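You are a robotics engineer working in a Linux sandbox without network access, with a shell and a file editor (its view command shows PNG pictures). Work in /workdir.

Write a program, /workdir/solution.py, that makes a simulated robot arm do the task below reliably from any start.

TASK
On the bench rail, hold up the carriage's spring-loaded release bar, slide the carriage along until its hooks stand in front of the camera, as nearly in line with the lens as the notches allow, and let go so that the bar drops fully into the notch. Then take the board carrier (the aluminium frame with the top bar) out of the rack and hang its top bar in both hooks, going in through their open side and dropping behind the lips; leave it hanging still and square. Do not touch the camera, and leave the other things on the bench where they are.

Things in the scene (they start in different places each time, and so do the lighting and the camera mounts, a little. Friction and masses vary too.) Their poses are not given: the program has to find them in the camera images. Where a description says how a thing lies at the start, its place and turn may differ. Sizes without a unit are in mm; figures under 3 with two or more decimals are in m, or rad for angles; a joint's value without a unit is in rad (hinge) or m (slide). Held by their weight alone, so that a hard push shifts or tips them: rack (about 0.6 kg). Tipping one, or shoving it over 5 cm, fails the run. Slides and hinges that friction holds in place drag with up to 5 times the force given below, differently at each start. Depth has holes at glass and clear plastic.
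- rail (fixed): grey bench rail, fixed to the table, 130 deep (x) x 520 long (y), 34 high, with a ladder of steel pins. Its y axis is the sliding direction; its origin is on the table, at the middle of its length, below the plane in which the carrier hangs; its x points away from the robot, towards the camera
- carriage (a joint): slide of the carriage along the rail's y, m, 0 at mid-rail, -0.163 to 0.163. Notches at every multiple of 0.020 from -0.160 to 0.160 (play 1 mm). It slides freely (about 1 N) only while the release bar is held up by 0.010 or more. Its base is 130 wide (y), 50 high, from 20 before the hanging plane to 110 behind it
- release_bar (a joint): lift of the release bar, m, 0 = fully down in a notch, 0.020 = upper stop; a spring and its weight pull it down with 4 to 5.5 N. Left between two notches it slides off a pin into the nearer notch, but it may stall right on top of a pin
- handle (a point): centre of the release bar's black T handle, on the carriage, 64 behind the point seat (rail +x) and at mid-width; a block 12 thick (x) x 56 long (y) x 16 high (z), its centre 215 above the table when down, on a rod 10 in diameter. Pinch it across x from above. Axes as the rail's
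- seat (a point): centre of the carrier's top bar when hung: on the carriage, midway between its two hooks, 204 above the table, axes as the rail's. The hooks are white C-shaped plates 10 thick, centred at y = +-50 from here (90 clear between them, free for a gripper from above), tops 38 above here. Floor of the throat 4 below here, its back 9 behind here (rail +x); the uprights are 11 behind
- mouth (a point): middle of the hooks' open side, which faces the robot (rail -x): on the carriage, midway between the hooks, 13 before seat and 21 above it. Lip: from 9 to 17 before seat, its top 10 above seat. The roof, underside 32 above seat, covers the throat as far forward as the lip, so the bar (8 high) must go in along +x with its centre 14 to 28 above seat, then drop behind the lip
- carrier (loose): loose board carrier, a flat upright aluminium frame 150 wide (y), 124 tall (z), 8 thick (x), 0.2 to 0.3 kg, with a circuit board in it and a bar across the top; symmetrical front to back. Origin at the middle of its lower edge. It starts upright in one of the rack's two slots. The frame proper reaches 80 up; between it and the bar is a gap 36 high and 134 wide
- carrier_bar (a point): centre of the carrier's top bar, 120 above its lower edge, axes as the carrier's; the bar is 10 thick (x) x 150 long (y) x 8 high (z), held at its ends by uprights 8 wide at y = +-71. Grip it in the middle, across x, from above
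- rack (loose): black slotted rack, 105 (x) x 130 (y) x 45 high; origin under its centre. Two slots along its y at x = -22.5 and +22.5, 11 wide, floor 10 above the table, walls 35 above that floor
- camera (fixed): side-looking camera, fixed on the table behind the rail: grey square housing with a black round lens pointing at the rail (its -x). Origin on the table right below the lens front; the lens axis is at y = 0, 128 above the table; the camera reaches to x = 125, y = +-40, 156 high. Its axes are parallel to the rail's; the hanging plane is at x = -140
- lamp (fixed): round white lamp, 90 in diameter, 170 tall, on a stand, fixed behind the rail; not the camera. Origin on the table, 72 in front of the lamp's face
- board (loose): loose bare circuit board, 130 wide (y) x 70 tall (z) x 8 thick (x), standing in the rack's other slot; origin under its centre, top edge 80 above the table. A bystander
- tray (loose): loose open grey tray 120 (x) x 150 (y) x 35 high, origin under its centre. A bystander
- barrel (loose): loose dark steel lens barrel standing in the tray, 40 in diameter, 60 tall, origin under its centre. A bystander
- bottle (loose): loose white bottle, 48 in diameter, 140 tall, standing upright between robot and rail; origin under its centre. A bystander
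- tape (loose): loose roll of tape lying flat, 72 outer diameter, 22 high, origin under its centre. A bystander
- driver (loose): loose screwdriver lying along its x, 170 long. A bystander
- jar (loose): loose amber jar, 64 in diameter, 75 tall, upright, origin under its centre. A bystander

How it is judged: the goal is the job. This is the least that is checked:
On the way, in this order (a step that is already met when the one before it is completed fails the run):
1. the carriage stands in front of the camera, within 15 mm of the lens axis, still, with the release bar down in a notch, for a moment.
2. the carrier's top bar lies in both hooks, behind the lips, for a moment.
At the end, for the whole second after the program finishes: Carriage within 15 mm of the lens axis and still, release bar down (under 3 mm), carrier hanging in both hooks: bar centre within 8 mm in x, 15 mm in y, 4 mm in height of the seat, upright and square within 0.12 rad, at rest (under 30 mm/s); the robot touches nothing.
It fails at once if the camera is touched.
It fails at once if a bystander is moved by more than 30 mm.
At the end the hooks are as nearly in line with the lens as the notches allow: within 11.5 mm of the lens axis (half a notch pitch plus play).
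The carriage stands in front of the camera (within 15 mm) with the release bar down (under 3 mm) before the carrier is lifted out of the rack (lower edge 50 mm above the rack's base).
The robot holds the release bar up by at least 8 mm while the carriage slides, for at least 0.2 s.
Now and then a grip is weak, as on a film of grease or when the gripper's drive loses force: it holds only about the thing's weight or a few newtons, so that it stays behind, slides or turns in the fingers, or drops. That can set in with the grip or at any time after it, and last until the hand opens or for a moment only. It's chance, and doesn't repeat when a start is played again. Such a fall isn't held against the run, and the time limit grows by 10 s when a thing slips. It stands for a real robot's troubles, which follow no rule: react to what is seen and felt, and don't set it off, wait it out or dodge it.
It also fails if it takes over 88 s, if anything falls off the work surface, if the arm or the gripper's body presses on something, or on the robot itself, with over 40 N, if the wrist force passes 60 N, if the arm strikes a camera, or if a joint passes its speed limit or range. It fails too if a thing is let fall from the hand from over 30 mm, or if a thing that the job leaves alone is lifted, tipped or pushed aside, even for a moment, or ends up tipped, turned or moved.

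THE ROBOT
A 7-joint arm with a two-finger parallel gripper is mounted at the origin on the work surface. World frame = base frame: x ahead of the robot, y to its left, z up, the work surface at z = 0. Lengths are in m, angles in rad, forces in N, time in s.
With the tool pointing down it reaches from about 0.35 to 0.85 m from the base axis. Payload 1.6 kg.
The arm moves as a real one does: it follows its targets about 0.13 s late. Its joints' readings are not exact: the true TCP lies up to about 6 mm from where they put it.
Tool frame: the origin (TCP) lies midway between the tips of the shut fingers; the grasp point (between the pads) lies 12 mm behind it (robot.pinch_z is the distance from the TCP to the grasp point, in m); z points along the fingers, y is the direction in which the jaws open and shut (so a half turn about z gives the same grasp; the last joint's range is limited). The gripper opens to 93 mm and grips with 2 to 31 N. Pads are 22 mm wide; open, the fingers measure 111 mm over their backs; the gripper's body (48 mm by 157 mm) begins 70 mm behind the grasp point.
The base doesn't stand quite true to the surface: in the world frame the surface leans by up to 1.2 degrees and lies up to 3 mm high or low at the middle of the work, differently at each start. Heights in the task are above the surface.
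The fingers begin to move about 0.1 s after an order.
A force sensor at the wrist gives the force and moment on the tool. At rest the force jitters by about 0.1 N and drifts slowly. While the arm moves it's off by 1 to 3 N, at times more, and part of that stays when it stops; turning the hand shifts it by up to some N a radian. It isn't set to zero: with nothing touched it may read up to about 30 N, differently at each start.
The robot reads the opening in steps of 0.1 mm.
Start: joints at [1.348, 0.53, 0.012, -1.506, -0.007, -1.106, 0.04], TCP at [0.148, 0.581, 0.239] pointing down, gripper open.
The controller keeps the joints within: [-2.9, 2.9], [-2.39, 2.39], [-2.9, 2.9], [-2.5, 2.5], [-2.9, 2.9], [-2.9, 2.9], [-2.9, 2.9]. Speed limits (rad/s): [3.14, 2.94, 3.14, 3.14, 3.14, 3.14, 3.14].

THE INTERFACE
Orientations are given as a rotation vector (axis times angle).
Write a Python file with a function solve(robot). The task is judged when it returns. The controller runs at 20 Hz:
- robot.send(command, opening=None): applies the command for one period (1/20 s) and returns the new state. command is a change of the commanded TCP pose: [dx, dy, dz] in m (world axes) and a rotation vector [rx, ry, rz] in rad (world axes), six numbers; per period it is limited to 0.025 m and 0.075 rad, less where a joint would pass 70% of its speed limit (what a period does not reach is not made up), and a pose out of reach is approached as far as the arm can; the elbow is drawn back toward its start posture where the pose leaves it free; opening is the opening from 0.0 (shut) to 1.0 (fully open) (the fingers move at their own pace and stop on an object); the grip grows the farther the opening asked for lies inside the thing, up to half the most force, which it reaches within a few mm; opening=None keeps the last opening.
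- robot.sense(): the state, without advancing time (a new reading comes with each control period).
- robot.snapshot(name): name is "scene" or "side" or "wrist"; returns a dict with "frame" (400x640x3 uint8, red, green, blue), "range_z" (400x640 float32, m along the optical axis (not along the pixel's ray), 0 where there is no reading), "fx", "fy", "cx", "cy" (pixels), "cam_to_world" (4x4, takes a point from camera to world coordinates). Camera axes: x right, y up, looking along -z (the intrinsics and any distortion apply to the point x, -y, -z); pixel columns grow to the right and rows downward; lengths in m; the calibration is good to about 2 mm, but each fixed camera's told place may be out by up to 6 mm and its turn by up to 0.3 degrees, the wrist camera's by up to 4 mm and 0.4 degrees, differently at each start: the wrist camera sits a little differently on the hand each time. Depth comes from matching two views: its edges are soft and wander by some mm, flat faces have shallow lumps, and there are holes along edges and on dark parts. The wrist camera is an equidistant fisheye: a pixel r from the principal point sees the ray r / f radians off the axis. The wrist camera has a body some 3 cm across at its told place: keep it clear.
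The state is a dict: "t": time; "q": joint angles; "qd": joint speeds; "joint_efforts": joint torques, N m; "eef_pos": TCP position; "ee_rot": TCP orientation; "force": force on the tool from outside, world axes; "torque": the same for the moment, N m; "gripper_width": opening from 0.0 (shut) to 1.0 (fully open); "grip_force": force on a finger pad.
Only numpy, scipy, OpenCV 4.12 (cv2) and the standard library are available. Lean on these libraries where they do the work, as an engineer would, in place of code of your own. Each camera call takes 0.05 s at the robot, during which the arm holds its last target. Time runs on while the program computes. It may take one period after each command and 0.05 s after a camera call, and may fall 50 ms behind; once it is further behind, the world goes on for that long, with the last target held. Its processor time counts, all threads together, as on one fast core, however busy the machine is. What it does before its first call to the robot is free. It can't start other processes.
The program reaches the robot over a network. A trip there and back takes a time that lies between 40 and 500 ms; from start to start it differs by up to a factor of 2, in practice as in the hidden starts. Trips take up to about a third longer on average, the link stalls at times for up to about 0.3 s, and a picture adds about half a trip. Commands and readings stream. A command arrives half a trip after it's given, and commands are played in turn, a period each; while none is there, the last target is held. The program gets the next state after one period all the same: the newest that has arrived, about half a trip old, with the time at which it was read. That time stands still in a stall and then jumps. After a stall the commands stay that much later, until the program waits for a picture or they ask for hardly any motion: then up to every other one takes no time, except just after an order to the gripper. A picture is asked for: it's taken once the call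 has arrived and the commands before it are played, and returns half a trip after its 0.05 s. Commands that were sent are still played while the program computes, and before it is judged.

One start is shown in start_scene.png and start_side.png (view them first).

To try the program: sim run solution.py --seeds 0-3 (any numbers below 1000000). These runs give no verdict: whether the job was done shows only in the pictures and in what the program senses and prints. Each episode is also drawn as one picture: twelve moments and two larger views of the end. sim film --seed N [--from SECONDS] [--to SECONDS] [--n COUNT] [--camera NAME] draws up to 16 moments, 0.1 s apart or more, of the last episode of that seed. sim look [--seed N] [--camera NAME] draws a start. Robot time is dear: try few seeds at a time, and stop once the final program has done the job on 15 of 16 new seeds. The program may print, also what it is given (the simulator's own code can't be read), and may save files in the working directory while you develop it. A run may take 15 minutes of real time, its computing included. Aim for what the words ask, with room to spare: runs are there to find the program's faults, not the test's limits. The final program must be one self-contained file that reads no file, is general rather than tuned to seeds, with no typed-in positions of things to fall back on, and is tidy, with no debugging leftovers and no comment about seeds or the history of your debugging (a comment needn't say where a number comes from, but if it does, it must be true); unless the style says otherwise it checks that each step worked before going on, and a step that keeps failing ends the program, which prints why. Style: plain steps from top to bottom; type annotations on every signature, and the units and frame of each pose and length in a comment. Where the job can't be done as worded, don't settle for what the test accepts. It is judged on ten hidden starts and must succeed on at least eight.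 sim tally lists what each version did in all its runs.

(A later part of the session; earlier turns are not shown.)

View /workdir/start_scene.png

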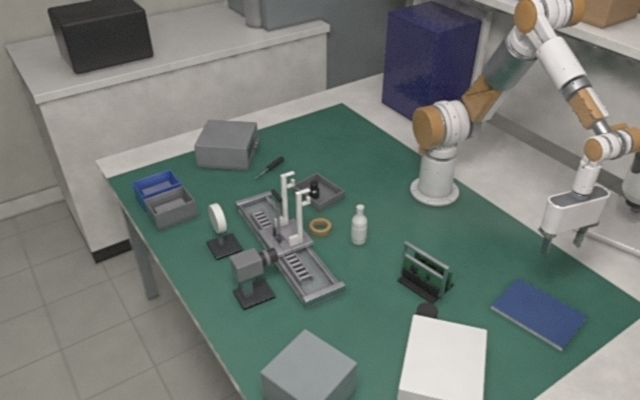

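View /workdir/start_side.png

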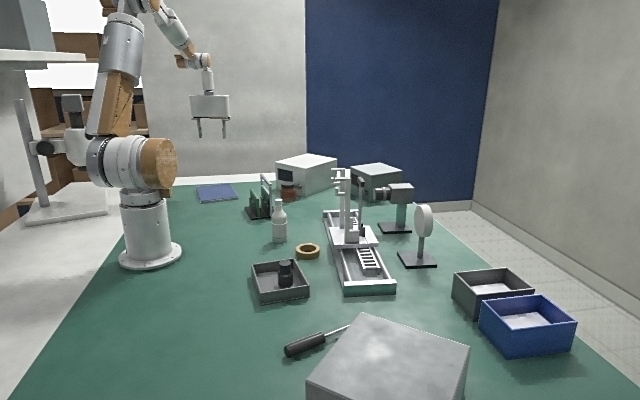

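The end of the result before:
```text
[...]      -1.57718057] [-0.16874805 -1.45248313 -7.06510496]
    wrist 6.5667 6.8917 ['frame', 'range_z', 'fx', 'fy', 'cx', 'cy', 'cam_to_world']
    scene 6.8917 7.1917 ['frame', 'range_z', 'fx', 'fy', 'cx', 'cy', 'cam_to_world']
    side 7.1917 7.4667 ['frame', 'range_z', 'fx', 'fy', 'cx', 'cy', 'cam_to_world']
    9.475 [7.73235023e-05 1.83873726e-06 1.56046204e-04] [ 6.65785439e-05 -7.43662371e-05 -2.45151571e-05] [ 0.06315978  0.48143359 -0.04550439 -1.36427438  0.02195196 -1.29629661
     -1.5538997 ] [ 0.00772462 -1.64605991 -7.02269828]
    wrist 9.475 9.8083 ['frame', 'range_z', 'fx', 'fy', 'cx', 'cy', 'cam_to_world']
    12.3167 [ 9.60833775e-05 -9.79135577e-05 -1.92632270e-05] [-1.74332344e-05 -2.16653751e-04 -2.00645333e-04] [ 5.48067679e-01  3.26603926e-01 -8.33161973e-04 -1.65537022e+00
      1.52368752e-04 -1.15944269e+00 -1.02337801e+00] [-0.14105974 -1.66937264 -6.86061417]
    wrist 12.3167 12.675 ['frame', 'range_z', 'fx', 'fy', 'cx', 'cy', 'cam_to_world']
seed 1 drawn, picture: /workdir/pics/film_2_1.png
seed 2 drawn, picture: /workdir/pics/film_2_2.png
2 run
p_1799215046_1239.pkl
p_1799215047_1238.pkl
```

```bash
cd /workdir; cat > v.py <<'E'
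import pickle,glob,numpy as np,cv2
from scipy.spatial.transform import Rotation as R
np.set_printoptions(precision=4,suppress=True,linewidth=150)
for k,f in enumerate(sorted(glob.glob('data/p_*'))):
    D=pickle.load(open(f,'rb')); rows=[]
    for n,x,st in D['snaps']:
        print(n,x['fx'],x['fy'],x['cx'],x['cy'],x['cam_to_world'][:3,3])
        if n=='wrist':
            T=np.eye(4);T[:3,:3]=R.from_rotvec(st['ee_rot']).as_matrix();T[:3,3]=st['eef_pos']
            print(np.linalg.inv(T)@x['cam_to_world'])
    for i in (3,6,7):
        x=D['snaps'][i][1]
        d=cv2.applyColorMap(np.clip(x['range_z']/0.5*255,0,255).astype(np.uint8),cv2.COLORMAP_TURBO); d[x['range_z']==0]=0
        rows.append(np.hstack([x['frame'][...,::-1],d]))
    cv2.imwrite(f'v{k}.png',np.vstack(rows))
E
python3 v.py
```

View /workdir/v0.png

View /workdir/v1.png

```text
scene 545.7321409011363 545.7321409011363 324.94653694496407 208.45131999812992 [1.2303 1.0591 1.1304]
side 396.16119901074427 396.16119901074427 319.67543447500464 205.46164226275167 [ 0.3258 -1.0893  0.552 ]
wrist 337.62476303628983 337.62476303628983 316.38590397733117 203.58050583978635 [0.1889 0.6444 0.3904]
[[ 0.0002  0.9655  0.2602  0.0713]
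 [ 1.     -0.0001 -0.0005  0.0238]
 [-0.0005  0.2602 -0.9655 -0.1521]
 [ 0.      0.      0.      1.    ]]
wrist 337.62476303628983 337.62476303628983 316.38590397733117 203.58050583978635 [0.5239 0.0714 0.5124]
[[ 0.0001  0.9655  0.2603  0.0712]
 [ 1.      0.     -0.0004  0.0238]
 [-0.0004  0.2603 -0.9655 -0.1521]
 [ 0.      0.      0.      1.    ]]
scene 545.7321409011363 545.7321409011363 324.94653694496407 208.45131999812992 [1.2303 1.0591 1.1304]
side 396.16119901074427 396.16119901074427 319.67543447500464 205.46164226275167 [ 0.3258 -1.0893  0.552 ]
wrist 337.62476303628983 337.62476303628983 316.38590397733117 203.58050583978635 [0.6239 0.0714 0.4725]
[[ 0.0001  0.9655  0.2603  0.0712]
 [ 1.      0.     -0.0005  0.0238]
 [-0.0005  0.2603 -0.9655 -0.1522]
 [ 0.      0.      0.      1.    ]]
wrist 337.62476303628983 337.62476303628983 316.38590397733117 203.58050583978635 [0.4739 0.3214 0.4524]
[[ 0.0002  0.9655  0.2603  0.0713]
 [ 1.     -0.0001 -0.0004  0.0237]
 [-0.0004  0.2603 -0.9655 -0.1521]
 [ 0.      0.      0.      1.    ]]
scene 545.7321409011363 545.7321409011363 324.94653694496407 208.45131999812992 [1.2228 1.0728 1.1827]
side 396.16119901074427 396.16119901074427 319.67543447500464 205.46164226275167 [ 0.3118 -1.0946  0.5541]
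wrist 337.62476303628983 337.62476303628983 316.38590397733117 203.58050583978635 [0.1889 0.6446 0.3907]
[[ 0.0002  0.9655  0.2602  0.0713]
 [ 1.     -0.0001 -0.0005  0.0238]
 [-0.0005  0.2602 -0.9655 -0.1521]
 [ 0.      0.      0.      1.    ]]
wrist 337.62476303628983 337.62476303628983 316.38590397733117 203.58050583978635 [0.5238 0.0713 0.5122]
[[ 0.0001  0.9655  0.2603  0.0712]
 [ 1.     -0.     -0.0004  0.0238]
 [-0.0004  0.2603 -0.9655 -0.1521]
 [ 0.      0.      0.      1.    ]]
scene 545.7321409011363 545.7321409011363 324.94653694496407 208.45131999812992 [1.2228 1.0728 1.1827]
side 396.16119901074427 396.16119901074427 319.67543447500464 205.46164226275167 [ 0.3118 -1.0946  0.5541]
wrist 337.62476303628983 337.62476303628983 316.38590397733117 203.58050583978635 [0.6238 0.0713 0.4722]
[[ 0.0001  0.9655  0.2603  0.0712]
 [ 1.     -0.     -0.0005  0.0238]
 [-0.0005  0.2603 -0.9655 -0.1522]
 [ 0.      0.      0.      1.    ]]
wrist 337.62476303628983 337.62476303628983 316.38590397733117 203.58050583978635 [0.4739 0.3213 0.4522]
[[ 0.0002  0.9655  0.2602  0.0713]
 [ 1.     -0.0001 -0.0005  0.0237]
 [-0.0004  0.2602 -0.9655 -0.1521]
 [ 0.      0.      0.      1.    ]]
```

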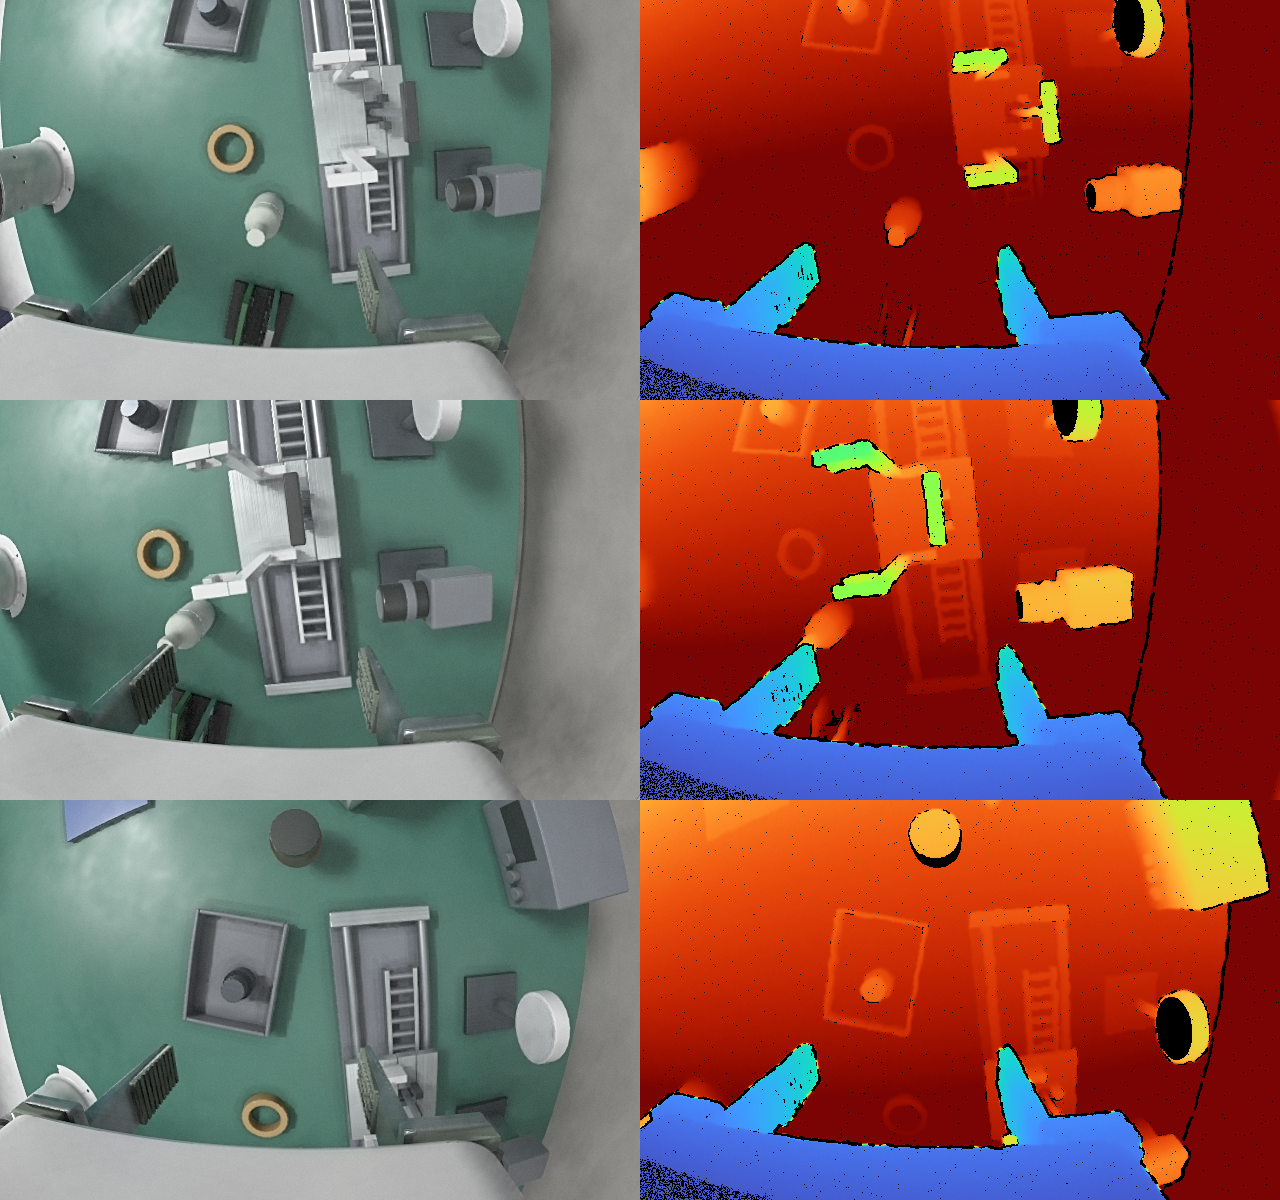

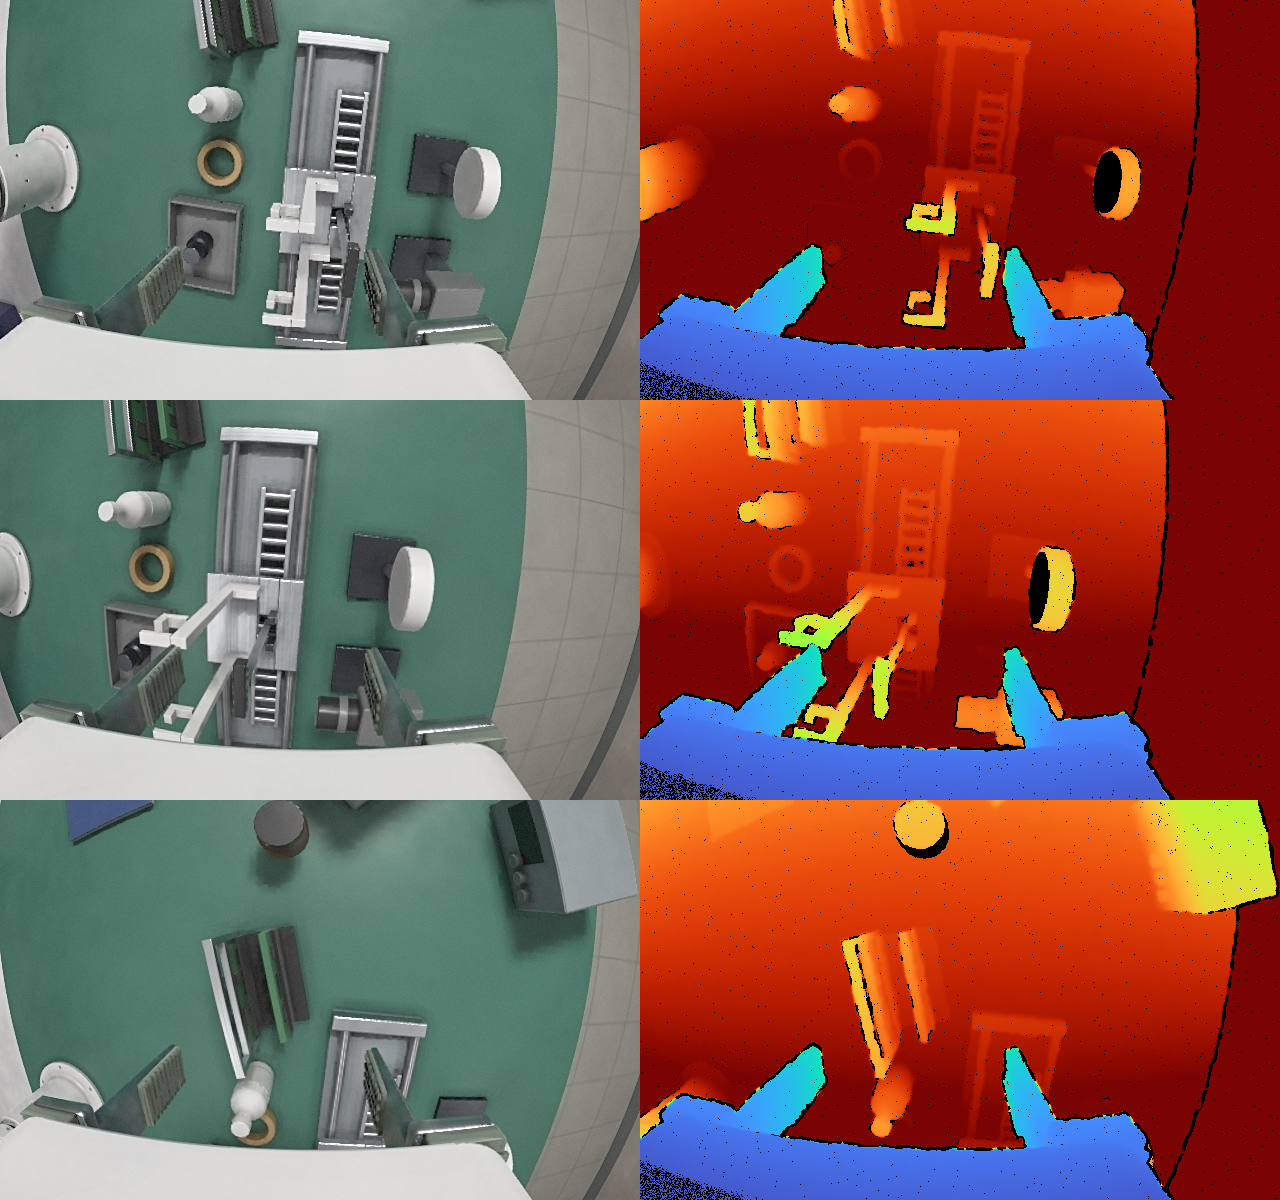

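```bash
cd /workdir; cat > u.py <<'E'
import pickle,glob,numpy as np,cv2
from scipy.spatial.transform import Rotation as R
np.set_printoptions(precision=4,suppress=True,linewidth=150)
def cloud(n,x):
    v,u=np.mgrid[:400,:640]; a=(u-x['cx'])/x['fx']; b=(v-x['cy'])/x['fy']; z=x['range_z']
    if n=='wrist':
        r=np.hypot(a,b); k=np.tan(r)/np.maximum(r,1e-9); a=a*k;b=b*k
    P=np.stack([a*z,-b*z,-z],-1); T=x['cam_to_world']; ok=z>0
    return (P@T[:3,:3].T+T[:3,3])[ok], x['frame'][ok]
def plane(P):
    m=(abs(P[:,2])<0.03)&(P[:,0]>0.2)&(P[:,0]<0.85)&(abs(P[:,1])<0.5);Q=P[m];A=np.c_[Q[:,:2],np.ones(len(Q))];w=np.ones(len(Q),bool)
    for t in (0.015,0.008,0.004,0.003,0.003):
        c=np.linalg.lstsq(A[w],Q[w,2],rcond=None)[0]; r=Q[:,2]-A@c; w=abs(r)<t
    return c,r[w].std()
def hmap(P,C=None,x0=0.2,x1=0.95,y0=-0.5,y1=0.5,res=0.00125,zmax=0.26,dil=2):
    m=(P[:,0]>x0)&(P[:,0]<x1)&(P[:,1]>y0)&(P[:,1]<y1)&(P[:,2]<zmax);P=P[m]
    o=np.argsort(P[:,2]);P=P[o]
    H=np.zeros((int((y1-y0)/res)+1,int((x1-x0)/res)+1),np.uint8)
    H[((y1-P[:,1])/res).astype(int),((P[:,0]-x0)/res).astype(int)]=np.clip((P[:,2]+0.01)/(zmax+.01)*255,1,255)
    H=cv2.dilate(H,np.ones((dil,dil)))
    I=cv2.applyColorMap(H,cv2.COLORMAP_TURBO);I[H==0]=0;return I
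E
cat > v.py <<'E'
from u import *
for k,f in enumerate(sorted(glob.glob('data/p_*'))):
    D=pickle.load(open(f,'rb')); rows=[]
    for i in (0,1,3,6,7):
        n,x,st=D['snaps'][i]; P,C=cloud(n,x); c,s=plane(P); print(n,c,s, c@[.55,0,1])
        P[:,2]-=P[:,:2]@c[:2]+c[2]
        rows.append(hmap(P))
    cv2.imwrite(f'v{k}.png',np.hstack(rows[:3]))
E
python3 v.py
```

View /workdir/v0.png

View /workdir/v1.png

```text
scene [-0.0155  0.0009  0.0049] 0.0016689360115245224 -0.003675652608838932
side [-0.0192  0.0008  0.0075] 0.0014301657212330752 -0.003082449025673714
wrist [-0.02    0.0031  0.012 ] 0.0009972818434184222 0.0010567755292590613
wrist [-0.02    0.0039  0.0122] 0.0009629636447518508 0.001164011085502164
wrist [-0.0218  0.0015  0.012 ] 0.0009469875175698595 -1.9907943365940484e-05
scene [ 0.0011  0.0152 -0.0073] 0.0016657532291163507 -0.00662527425167908
side [ 0.0062  0.0161 -0.0011] 0.0014221474665924835 0.0022941105062106388
wrist [ 0.0046  0.0195 -0.0006] 0.0010295814498799754 0.0019430840090102156
wrist [ 0.0048  0.0205 -0.0012] 0.0009634401701865703 0.0014382882465025961
wrist [ 0.0031  0.0186 -0.0013] 0.0009090233307508715 0.0004291220754122835
```

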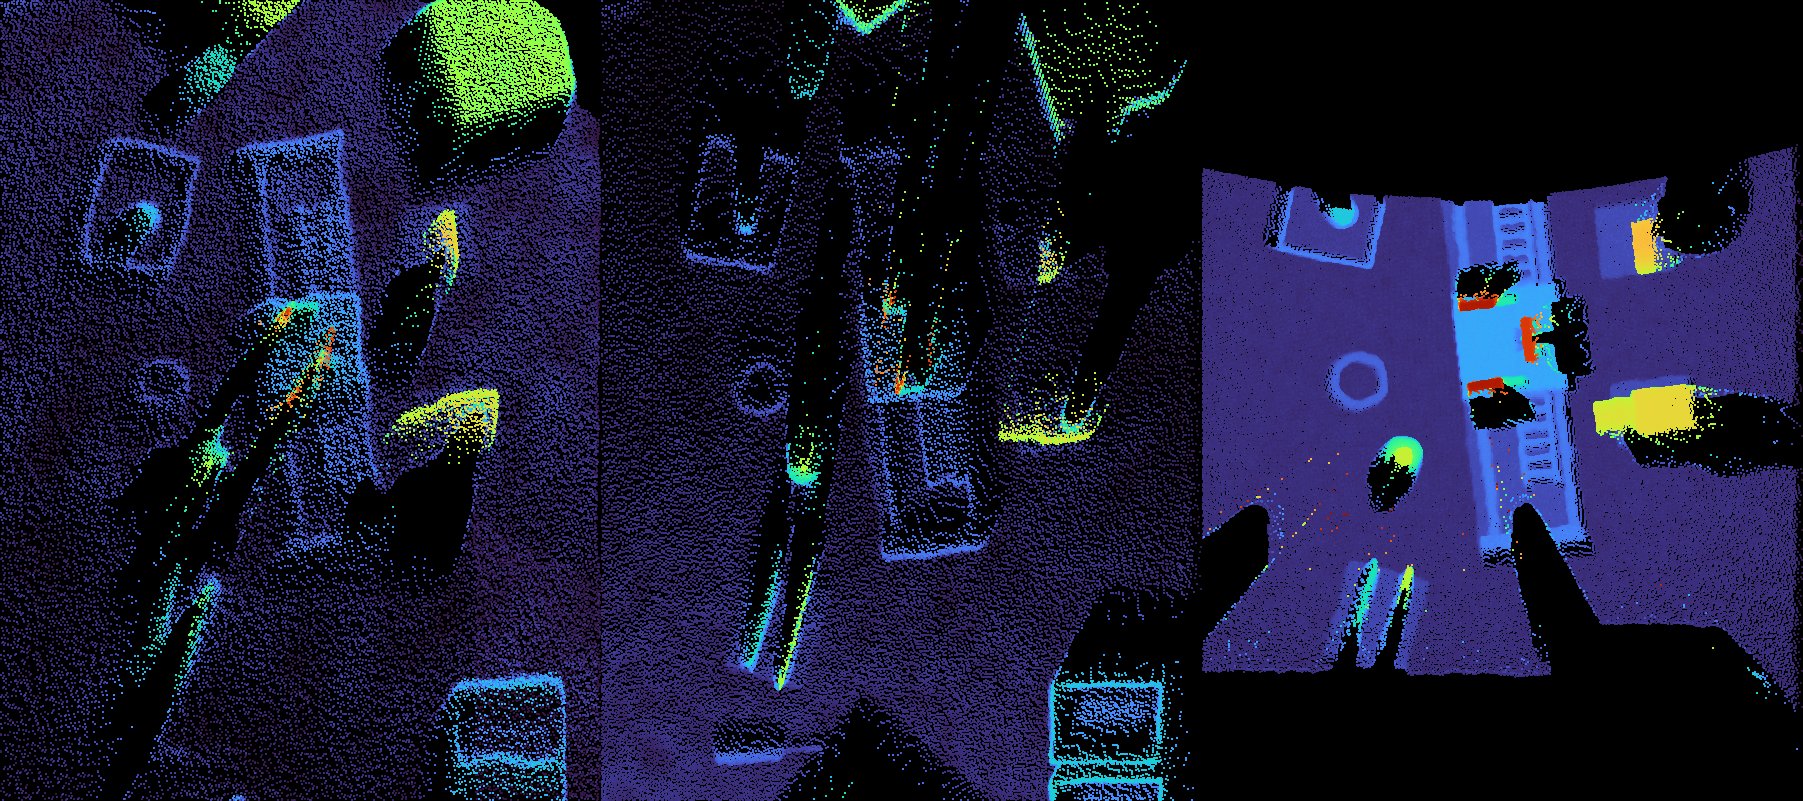

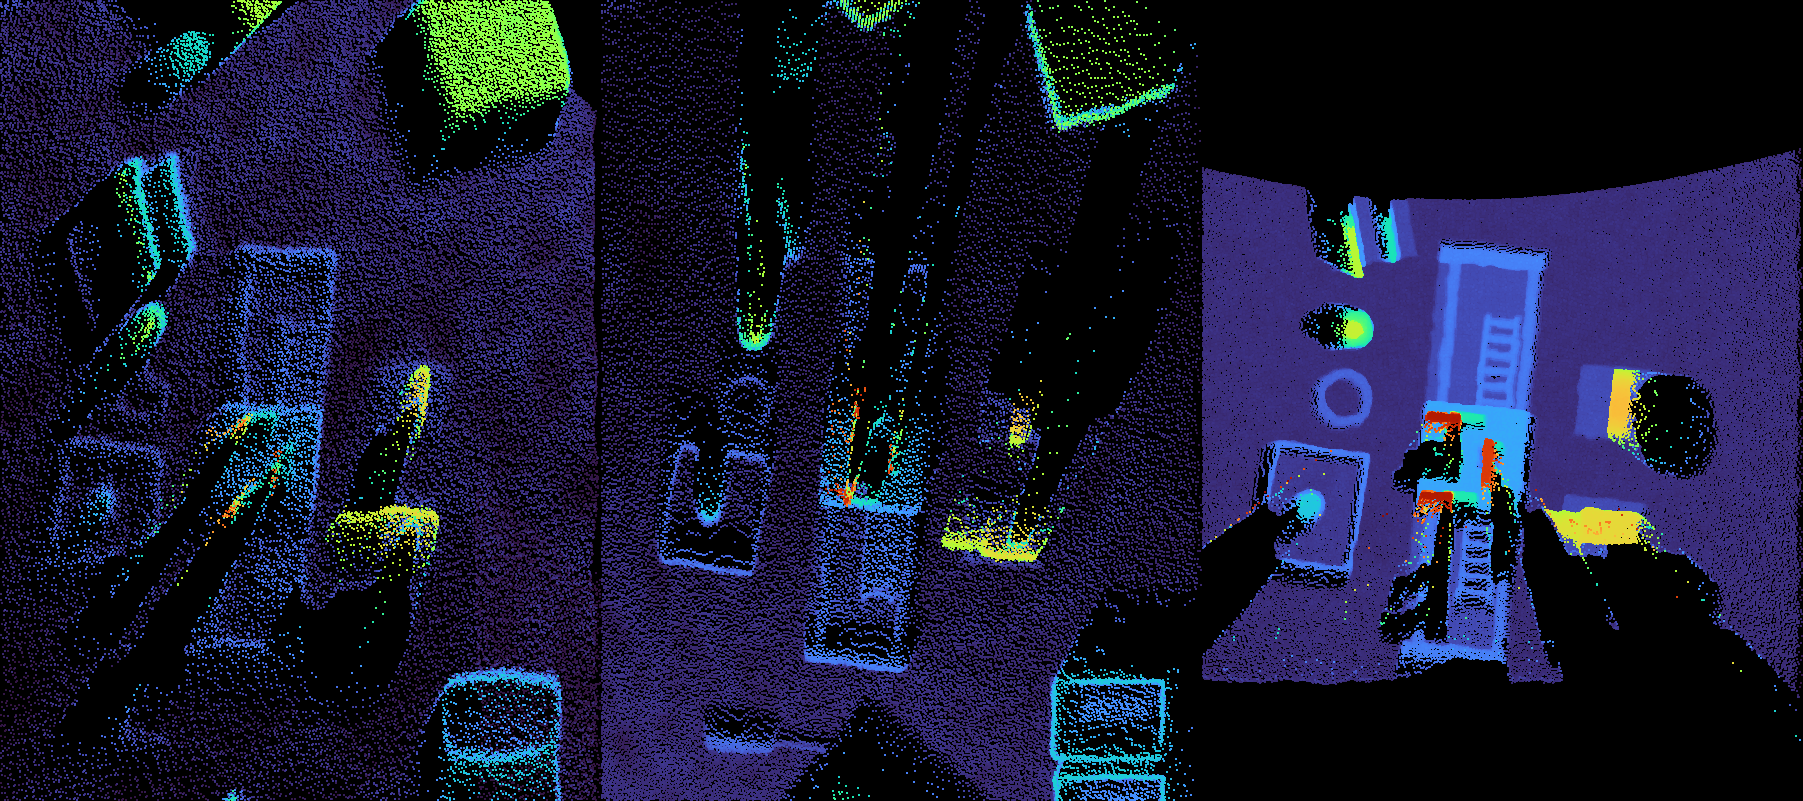

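```bash
cd /workdir; cat > v.py <<'E'
from u import *
rows=[]
for k,f in enumerate(sorted(glob.glob('data/p_*'))):
    D=pickle.load(open(f,'rb')); ims=[np.zeros((400,600,3),np.uint8) for _ in range(3)]
    for i in (2,3,6,7):
        n,x,st=D['snaps'][i]; P,C=cloud(n,x)
        Q=(P-st['eef_pos'])@R.from_rotvec(st['ee_rot']).as_matrix()
        m=(abs(Q[:,0])<0.03)&(abs(Q[:,1])<0.07)&(Q[:,2]<0.015)&(Q[:,2]>-0.08); Q=Q[m];C=C[m]
        for im,(a,b) in zip(ims,((1,2),(0,2),(1,0))):
            u=(Q[:,a]*4000+300).astype(int); v=(Q[:,b]*4000+(330 if b==2 else 200)).astype(int)
            col=np.where(Q[:,1:2]>0,[0,255,255],[255,255,0]); im[v.clip(0,399),u.clip(0,599)]=col
    for j,im in enumerate(ims):
        for g in range(-7,8):
            cv2.line(im,(300+g*40,0),(300+g*40,399),(60,60,60) if g else (0,0,200)); y=(330 if j<2 else 200)+g*40; cv2.line(im,(0,y),(599,y),(60,60,60) if g else (0,0,200))
    rows.append(np.hstack(ims))
cv2.imwrite('v0.png',np.vstack(rows))
E
python3 v.py; for s in $(seq 10 25); do sim look --seed $s; done | awk '{print $2}' > l.txt; python3 -c "
import cv2,numpy as np
a=[cv2.resize(cv2.imread(l.strip())[130:370,170:500],None,fx=1.4,fy=1.4) for l in open('l.txt')]
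cv2.imwrite('m.png',np.vstack([np.hstack(a[i:i+4]) for i in range(0,16,4)]))"
```

View /workdir/v0.png

View /workdir/m.png

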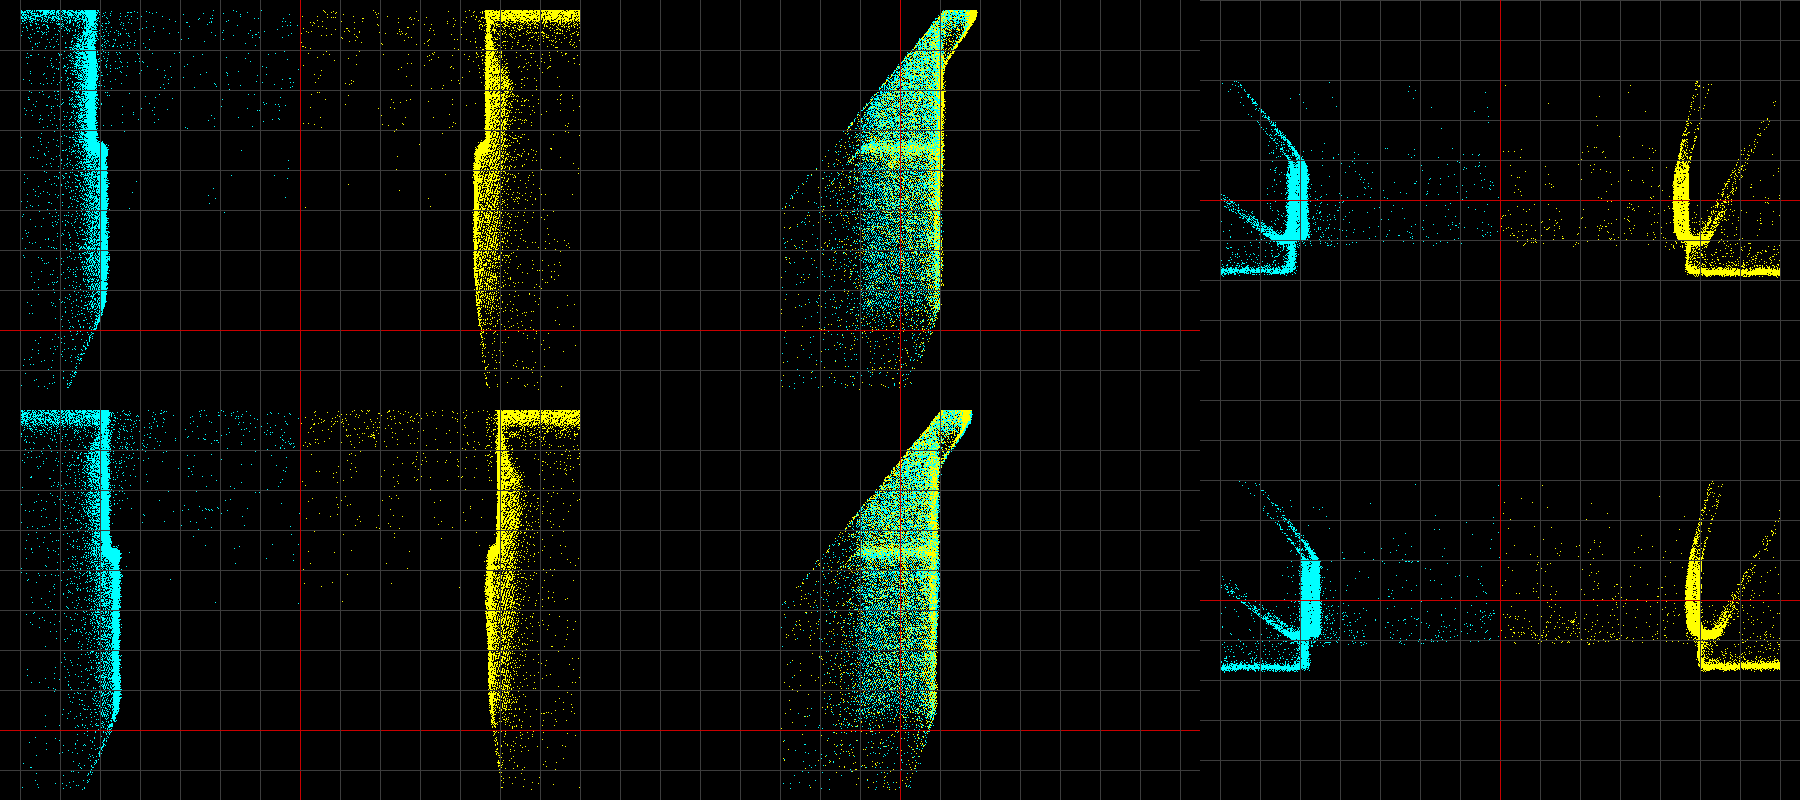

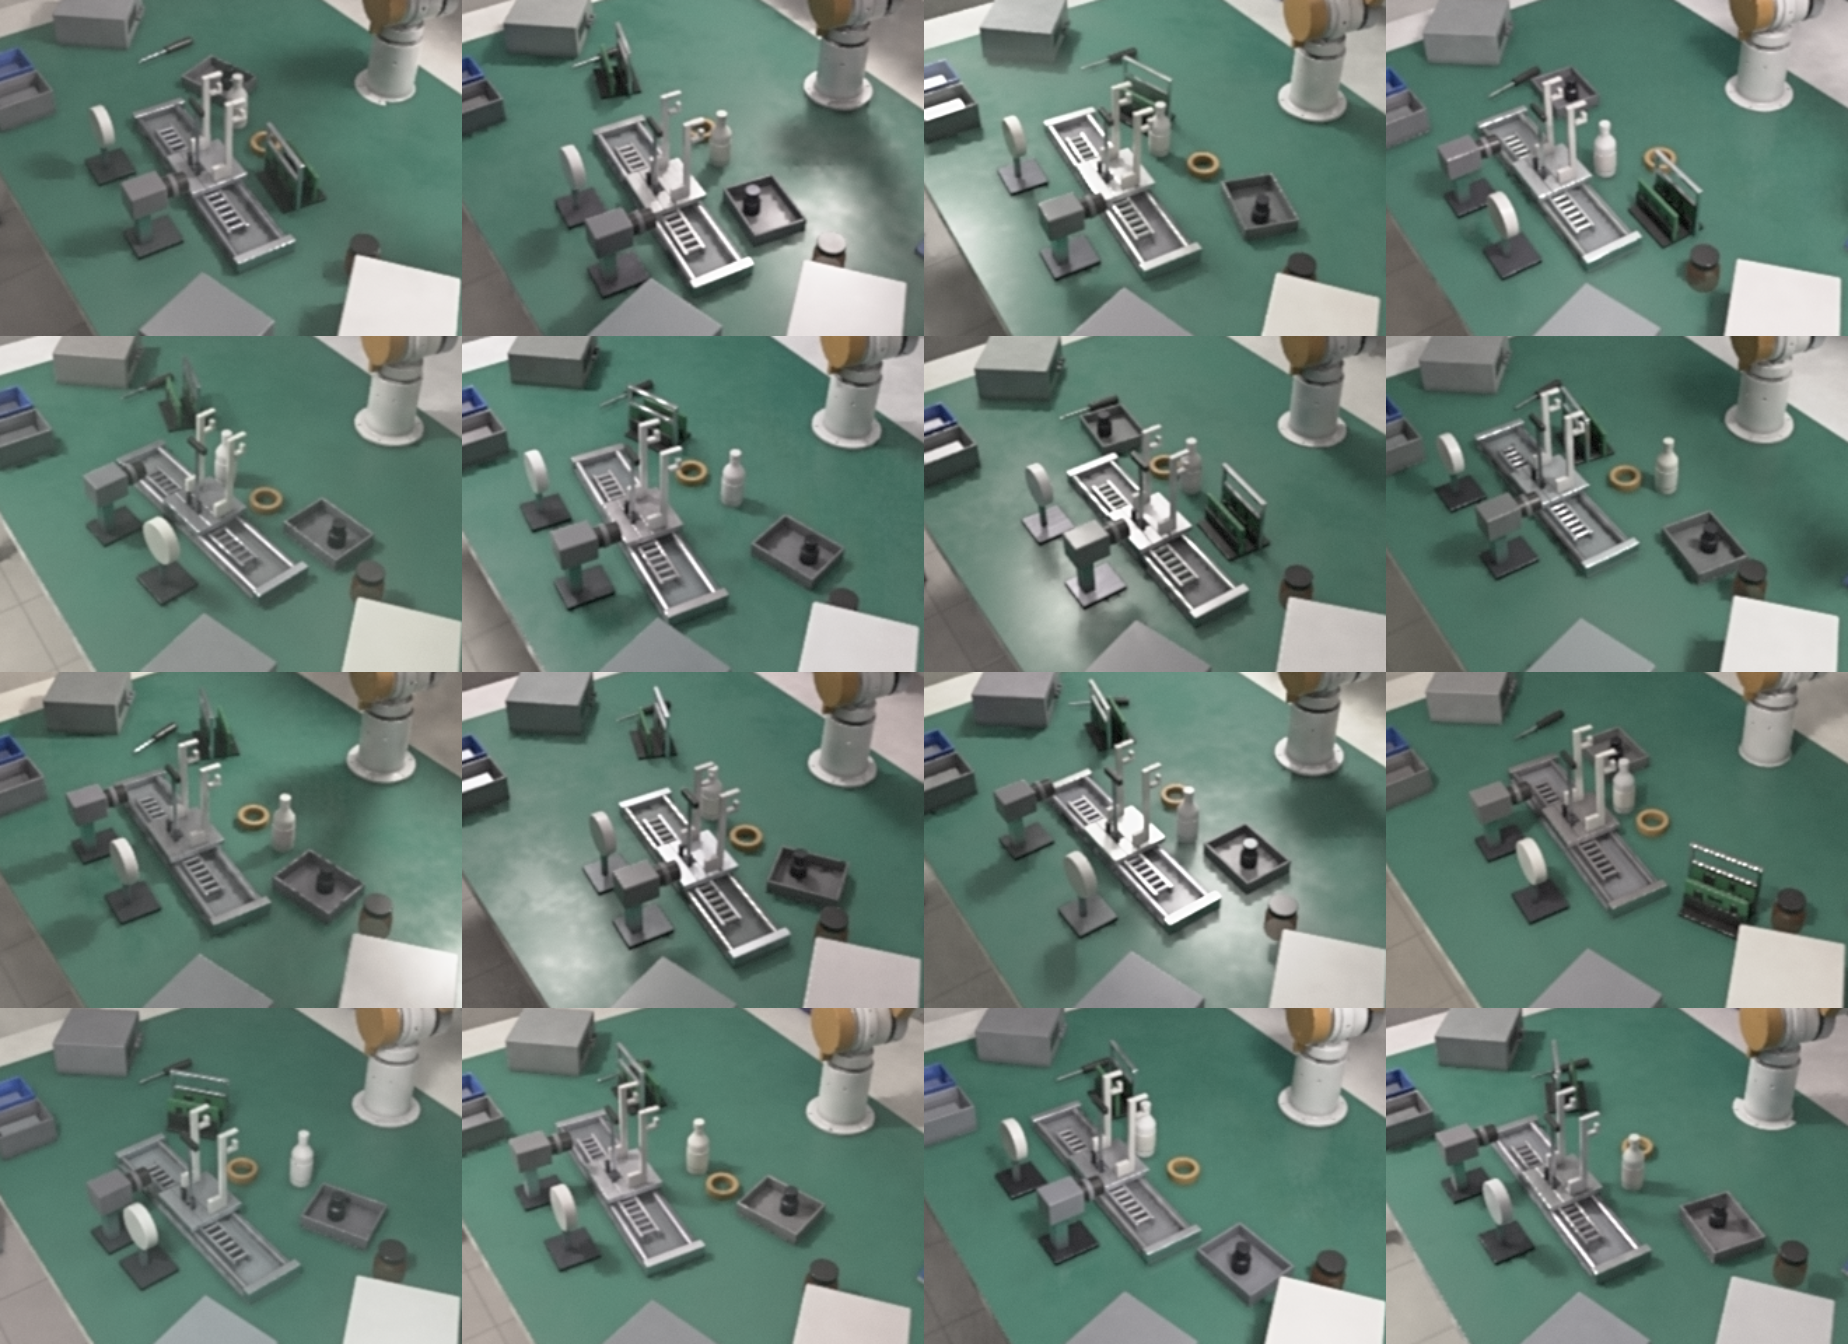

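```bash
cd /workdir; cat > perc.py <<'E'
"""Slide the carriage in front of the camera, then hang the board carrier in its hooks.

Units are m, rad, N and s throughout. A pose is a 4x4 matrix that takes points from the
thing's own frame to the world (robot base) frame unless its comment says otherwise.
A height is measured from the work surface, along its normal.
"""
from __future__ import annotations

from dataclasses import dataclass
from typing import Any, Callable

import cv2
import numpy as np
from scipy.ndimage import gaussian_filter1d
from scipy.spatial.transform import Rotation

Array = np.ndarray

# Carriage, in the seat frame (origin at the seat, axes as the rail's), m.
SEAT_HEIGHT = 0.204
HOOK_TOP = 0.242            # height
HOOK_Y = 0.050
HANDLE_X = 0.064
HANDLE_TOP = 0.223          # height, with the release bar down
NOTCH_PITCH = 0.020
# Camera on the bench, m.
LENS_X = 0.140              # seat frame
HOUSING_TOP = 0.156         # height
# Carrier, m.
BAR_LENGTH = 0.150
BAR_TOP_IN_RACK = 0.134     # height


class StepFailed(Exception):
    """A step did not work and cannot be tried again."""


def shift(x: float = 0.0, y: float = 0.0, z: float = 0.0) -> Array:
    """Pure translation, m."""
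    pose = np.eye(4)
    pose[:3, 3] = x, y, z
    return pose


def turn(x: float = 0.0, y: float = 0.0, z: float = 0.0) -> Array:
    """Pure rotation by a rotation vector, rad."""
    pose = np.eye(4)
    pose[:3, :3] = Rotation.from_rotvec([x, y, z]).as_matrix()
    return pose


def local(pose: Array, points: Array) -> Array:
    """World points (..., 3) in the frame of the pose, m."""
    return (points - pose[:3, 3]) @ pose[:3, :3]


def placed(pose: Array, points: Array) -> Array:
    """Points (..., 3) given in the frame of the pose, in the world frame, m."""
    return points @ pose[:3, :3].T + pose[:3, 3]


@dataclass
class View:
    """One picture of the wrist camera."""
    image: Array        # rows x columns x 3, RGB
    points: Array       # rows x columns x 3, world frame, m; NaN where there is no depth
    camera: Array       # pose of the camera
    lens: tuple[float, float, float]    # focal length and principal point, pixels
    bench: Array        # pose of the work surface as this picture shows it, z along its normal
    height: Array       # rows x columns, m


@dataclass
class Patch:
    """A level face seen from above, in the bench frame."""
    centre: Array       # x, y, m
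    length: float       # m
    width: float        # m
    heading: float      # direction of the long side, rad


def make_view(shot: dict[str, Any], camera: Array) -> View:
    """Unproject a fisheye depth picture and find the work surface in it."""
    depth = shot["range_z"]
    rows, columns = np.indices(depth.shape, dtype=np.float32)
    right, up = (columns - shot["cx"]) / shot["fx"], (shot["cy"] - rows) / shot["fy"]
    angle = np.maximum(np.hypot(right, up), 1e-6)
    depth = np.where(depth > 0, depth, np.nan)
    spread = depth * np.tan(angle) / angle
    points = placed(camera.astype(np.float32), np.dstack([right * spread, up * spread, -depth]))
    bench = fit_surface(points[::4, ::4].reshape(-1, 3), camera[:3, 3])
    height = (points - bench[:3, 3]) @ bench[:3, 2]
    return View(shot["frame"], points, camera, (shot["fx"], shot["cx"], shot["cy"]), bench, height)


def fit_surface(points: Array, eye: Array) -> Array:
    """Pose of the work surface, from the world points near z = 0 around the eye (world, m)."""
    near = np.linalg.norm(points[:, :2] - eye[:2], axis=1) < 0.40
    points = points[near & (np.abs(points[:, 2]) < 0.025)].astype(float)
    if len(points) < 300:
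        raise StepFailed("the wrist camera does not see the work surface")
    basis = np.c_[points[:, :2], np.ones(len(points))]
    plane = np.array([0.0, 0.0, np.median(points[:, 2])])
    for band in (0.010, 0.006, 0.004, 0.003, 0.002, 0.002):
        inside = np.abs(points[:, 2] - basis @ plane) < band
        plane = np.linalg.lstsq(basis[inside], points[inside, 2], rcond=None)[0]
    return shift(z=plane[2]) @ turn(x=plane[1], y=-plane[0])


def points_between(view: View, low: float, high: float) -> Array:
    """World points (n, 3) between two heights, without the stray points along depth edges."""
    mask = ((view.height > low) & (view.height < high)).astype(np.uint8)
    solid = cv2.morphologyEx(mask | np.isnan(view.height), cv2.MORPH_OPEN, np.ones((3, 3), np.uint8))
    crowded = cv2.boxFilter(mask, -1, (3, 3), normalize=False) >= 5
    return view.points[(mask & solid & crowded) > 0]


def find_patches(views: list[View], low: float, high: float) -> list[Patch]:
    """Faces between two heights, in the bench frame of the last view."""
    cell = 0.002
    flat = local(views[-1].bench, np.vstack([points_between(v, low, high) for v in views]))[:, :2]
    flat = flat[np.abs(flat).max(axis=1) < 1.0]
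    if len(flat) == 0:
        return []
    index = ((flat - flat.min(axis=0)) / cell).astype(int)
    grid = np.zeros(index.max(axis=0) + 1, np.uint8)
    grid[index[:, 0], index[:, 1]] = 1
    count, labels = cv2.connectedComponents(cv2.dilate(grid, np.ones((2, 2), np.uint8)))
    labels = labels[index[:, 0], index[:, 1]]
    patches = []
    for label in np.flatnonzero(np.bincount(labels, minlength=count) >= 30):
        member = flat[labels == label]
        axes = np.linalg.eigh(np.cov(member.T))[1][:, ::-1]
        start, end = np.percentile(member @ axes, [1, 99], axis=0)
        patches.append(Patch(axes @ (start + end) / 2, *(end - start), np.arctan2(axes[1, 0], axes[0, 0])))
    return patches
E
cat > v.py <<'E'
from u import *
from perc import *
import time
for k,f in enumerate(sorted(glob.glob('data/p_*'))):
    D=pickle.load(open(f,'rb'))
    for i in (3,6,7):
        n,x,st=D['snaps'][i]; t=time.process_time(); v=make_view(x,x['cam_to_world']); print(k,i,time.process_time()-t)
        for nm,h in (('hook',.242),('handle',.223),('cam',.156),('bar',.134)):
            for p in find_patches([v],h-.005,h+.005): 
                q=points_between(v,h-.008,h+.008); q=local(v.bench,q); q=q[np.linalg.norm(q[:,:2]-p.centre,axis=1)<0.015]
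                print('  ',nm,p.centre,'%.4f %.4f %.3f'%(p.length,p.width,p.heading%np.pi), np.median(q[:,2]) if len(q) else 0)
x=pickle.load(open(sorted(glob.glob('data/p_*'))[0],'rb'))['snaps'][3][1]
cv2.imwrite('v0.png',cv2.resize(x['frame'][0:260,280:560,::-1],None,fx=4,fy=4,interpolation=cv2.INTER_CUBIC))
E
python3 v.py
```

View /workdir/v0.png

```text
0 3 0.03417227600000006
   hook [0.5385 0.1195] 0.0387 0.0082 0.109 0.24064898630790352
   hook [0.5487 0.0206] 0.0380 0.0090 0.134 0.24081942345001842
   handle [0.6017 0.0767] 0.0512 0.0108 1.687 0.2215115182924058
   cam [ 0.0428 -0.0115] 0.0718 0.0187 1.297 0.15404646872000924
   cam [ 0.774  -0.0103] 0.0692 0.0513 0.092 0.15502416577826275
   cam [0.7495 0.1741] 0.0237 0.0141 3.007 0.15710152594012977
   bar [0.0431 0.0053] 0.0923 0.0256 1.674 0.13413078473596027
   bar [ 0.4484 -0.0634] 0.0195 0.0088 0.162 0.13866639833642813
   bar [ 0.4528 -0.2218] 0.0258 0.0068 1.323 0.13228291050701113
   bar [0.7129 0.0015] 0.0537 0.0088 0.198 0.13673275555975306
0 6 0.025648317000000143
   hook [0.538  0.1196] 0.0408 0.0091 0.117 0.24073287730452136
   hook [0.5496 0.0208] 0.0395 0.0087 0.108 0.24071892290477148
   handle [0.5571 0.1212] 0.0086 0.0031 1.428 0.22331074913561372
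   handle [0.6031 0.0775] 0.0505 0.0096 1.683 0.22168552043671963
   cam [ 0.7736 -0.0103] 0.0699 0.0514 0.141 0.15516513490068184
   cam [0.7508 0.1747] 0.0238 0.0123 3.095 0.15735141225271793
   bar [ 0.454  -0.0616] 0.0144 0.0049 2.650 0.1335352857516972
   bar [0.7196 0.0026] 0.0666 0.0103 0.240 0.13678218039991447
   bar [0.7511 0.1619] 0.0209 0.0058 0.048 0.13540610123794544
0 7 0.019054934999999995
   cam [-0.023   0.0523] 0.0321 0.0058 0.503 0.1552664260423728
   cam [ 0.7715 -0.0026] 0.0735 0.0540 2.807 0.15478471109412548
   cam [0.7423 0.2316] 0.0257 0.0143 0.311 0.15678304392637862
   bar [0.7386 0.2447] 0.0192 0.0053 0.324 0.1356679428221406
   bar [0.7691 0.0155] 0.0657 0.0040 0.072 0.13481855977377868
1 3 0.024581550000000174
   hook [ 0.4937 -0.1155] 0.0369 0.0098 3.076 0.24001216836045947
   hook [ 0.5023 -0.0167] 0.0390 0.0092 3.032 0.2401550042633898
   handle [ 0.5074 -0.114 ] 0.0102 0.0043 3.116 0.2225583024869233
   handle [ 0.5177 -0.0141] 0.0106 0.0018 3.018 0.22402138444642003
   handle [ 0.5567 -0.0712] 0.0511 0.0105 1.485 0.2208507191501407
   cam [0.0536 0.0069] 0.0876 0.0254 1.578 0.158142619415674
   cam [ 0.7086 -0.1551] 0.0699 0.0408 3.135 0.15426235716984277
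   cam [ 0.717  -0.0321] 0.0223 0.0131 2.689 0.15821398285572952
   cam [0.7264 0.0252] 0.0261 0.0107 0.063 0.15749528733074647
   bar [0.048  0.0125] 0.0966 0.0268 1.676 0.1334364161740646
   bar [0.3899 0.0917] 0.0197 0.0174 2.374 0.13784895530506136
   bar [0.3911 0.1874] 0.0591 0.0083 1.761 0.13221141655588647
   bar [ 0.6867 -0.1368] 0.1030 0.0091 0.023 0.1347864116344814
1 6 0.017074224000000138
   hook [ 0.4934 -0.1113] 0.0387 0.0060 3.066 0.23976824209470612
   hook [ 0.503 -0.016] 0.0413 0.0101 3.076 0.24019036206367195
   handle [ 0.5078 -0.115 ] 0.0128 0.0075 2.820 0.22265266174310597
   handle [ 0.5179 -0.0146] 0.0121 0.0059 2.774 0.22334887597245914
   handle [ 0.5582 -0.0705] 0.0516 0.0099 1.466 0.2212823403696783
   cam [ 0.5101 -0.1132] 0.0101 0.0041 2.960 0.15560537174478023
   cam [ 0.5184 -0.0143] 0.0112 0.0025 2.980 0.15590383758647827
   cam [ 0.6827 -0.1615] 0.0540 0.0254 1.841 0.15430643087236046
   cam [ 0.7191 -0.032 ] 0.0241 0.0117 2.809 0.15917466687083998
   cam [0.7257 0.0265] 0.0233 0.0109 3.125 0.1576920910278568
   cam [ 0.741  -0.1415] 0.0177 0.0060 2.394 0.15324050477911155
   bar [0.3908 0.0889] 0.0240 0.0158 0.422 0.1374755393857902
   bar [0.3909 0.1911] 0.0677 0.0116 1.732 0.1319857066463982
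   bar [ 0.5096 -0.1141] 0.0107 0.0044 2.606 0.13377900946942844
   bar [ 0.6529 -0.1372] 0.0504 0.0079 3.080 0.1357555280376676
   bar [0.7252 0.0387] 0.0202 0.0045 3.100 0.13649567547532132
1 7 0.016496934000000074
   cam [0.0048 0.0667] 0.0296 0.0060 0.028 0.15828246055405853
   bar [0.3813 0.2299] 0.1419 0.0095 1.738 0.13237187509211942
   bar [0.3903 0.0949] 0.0194 0.0106 2.405 0.13820245055281286
```

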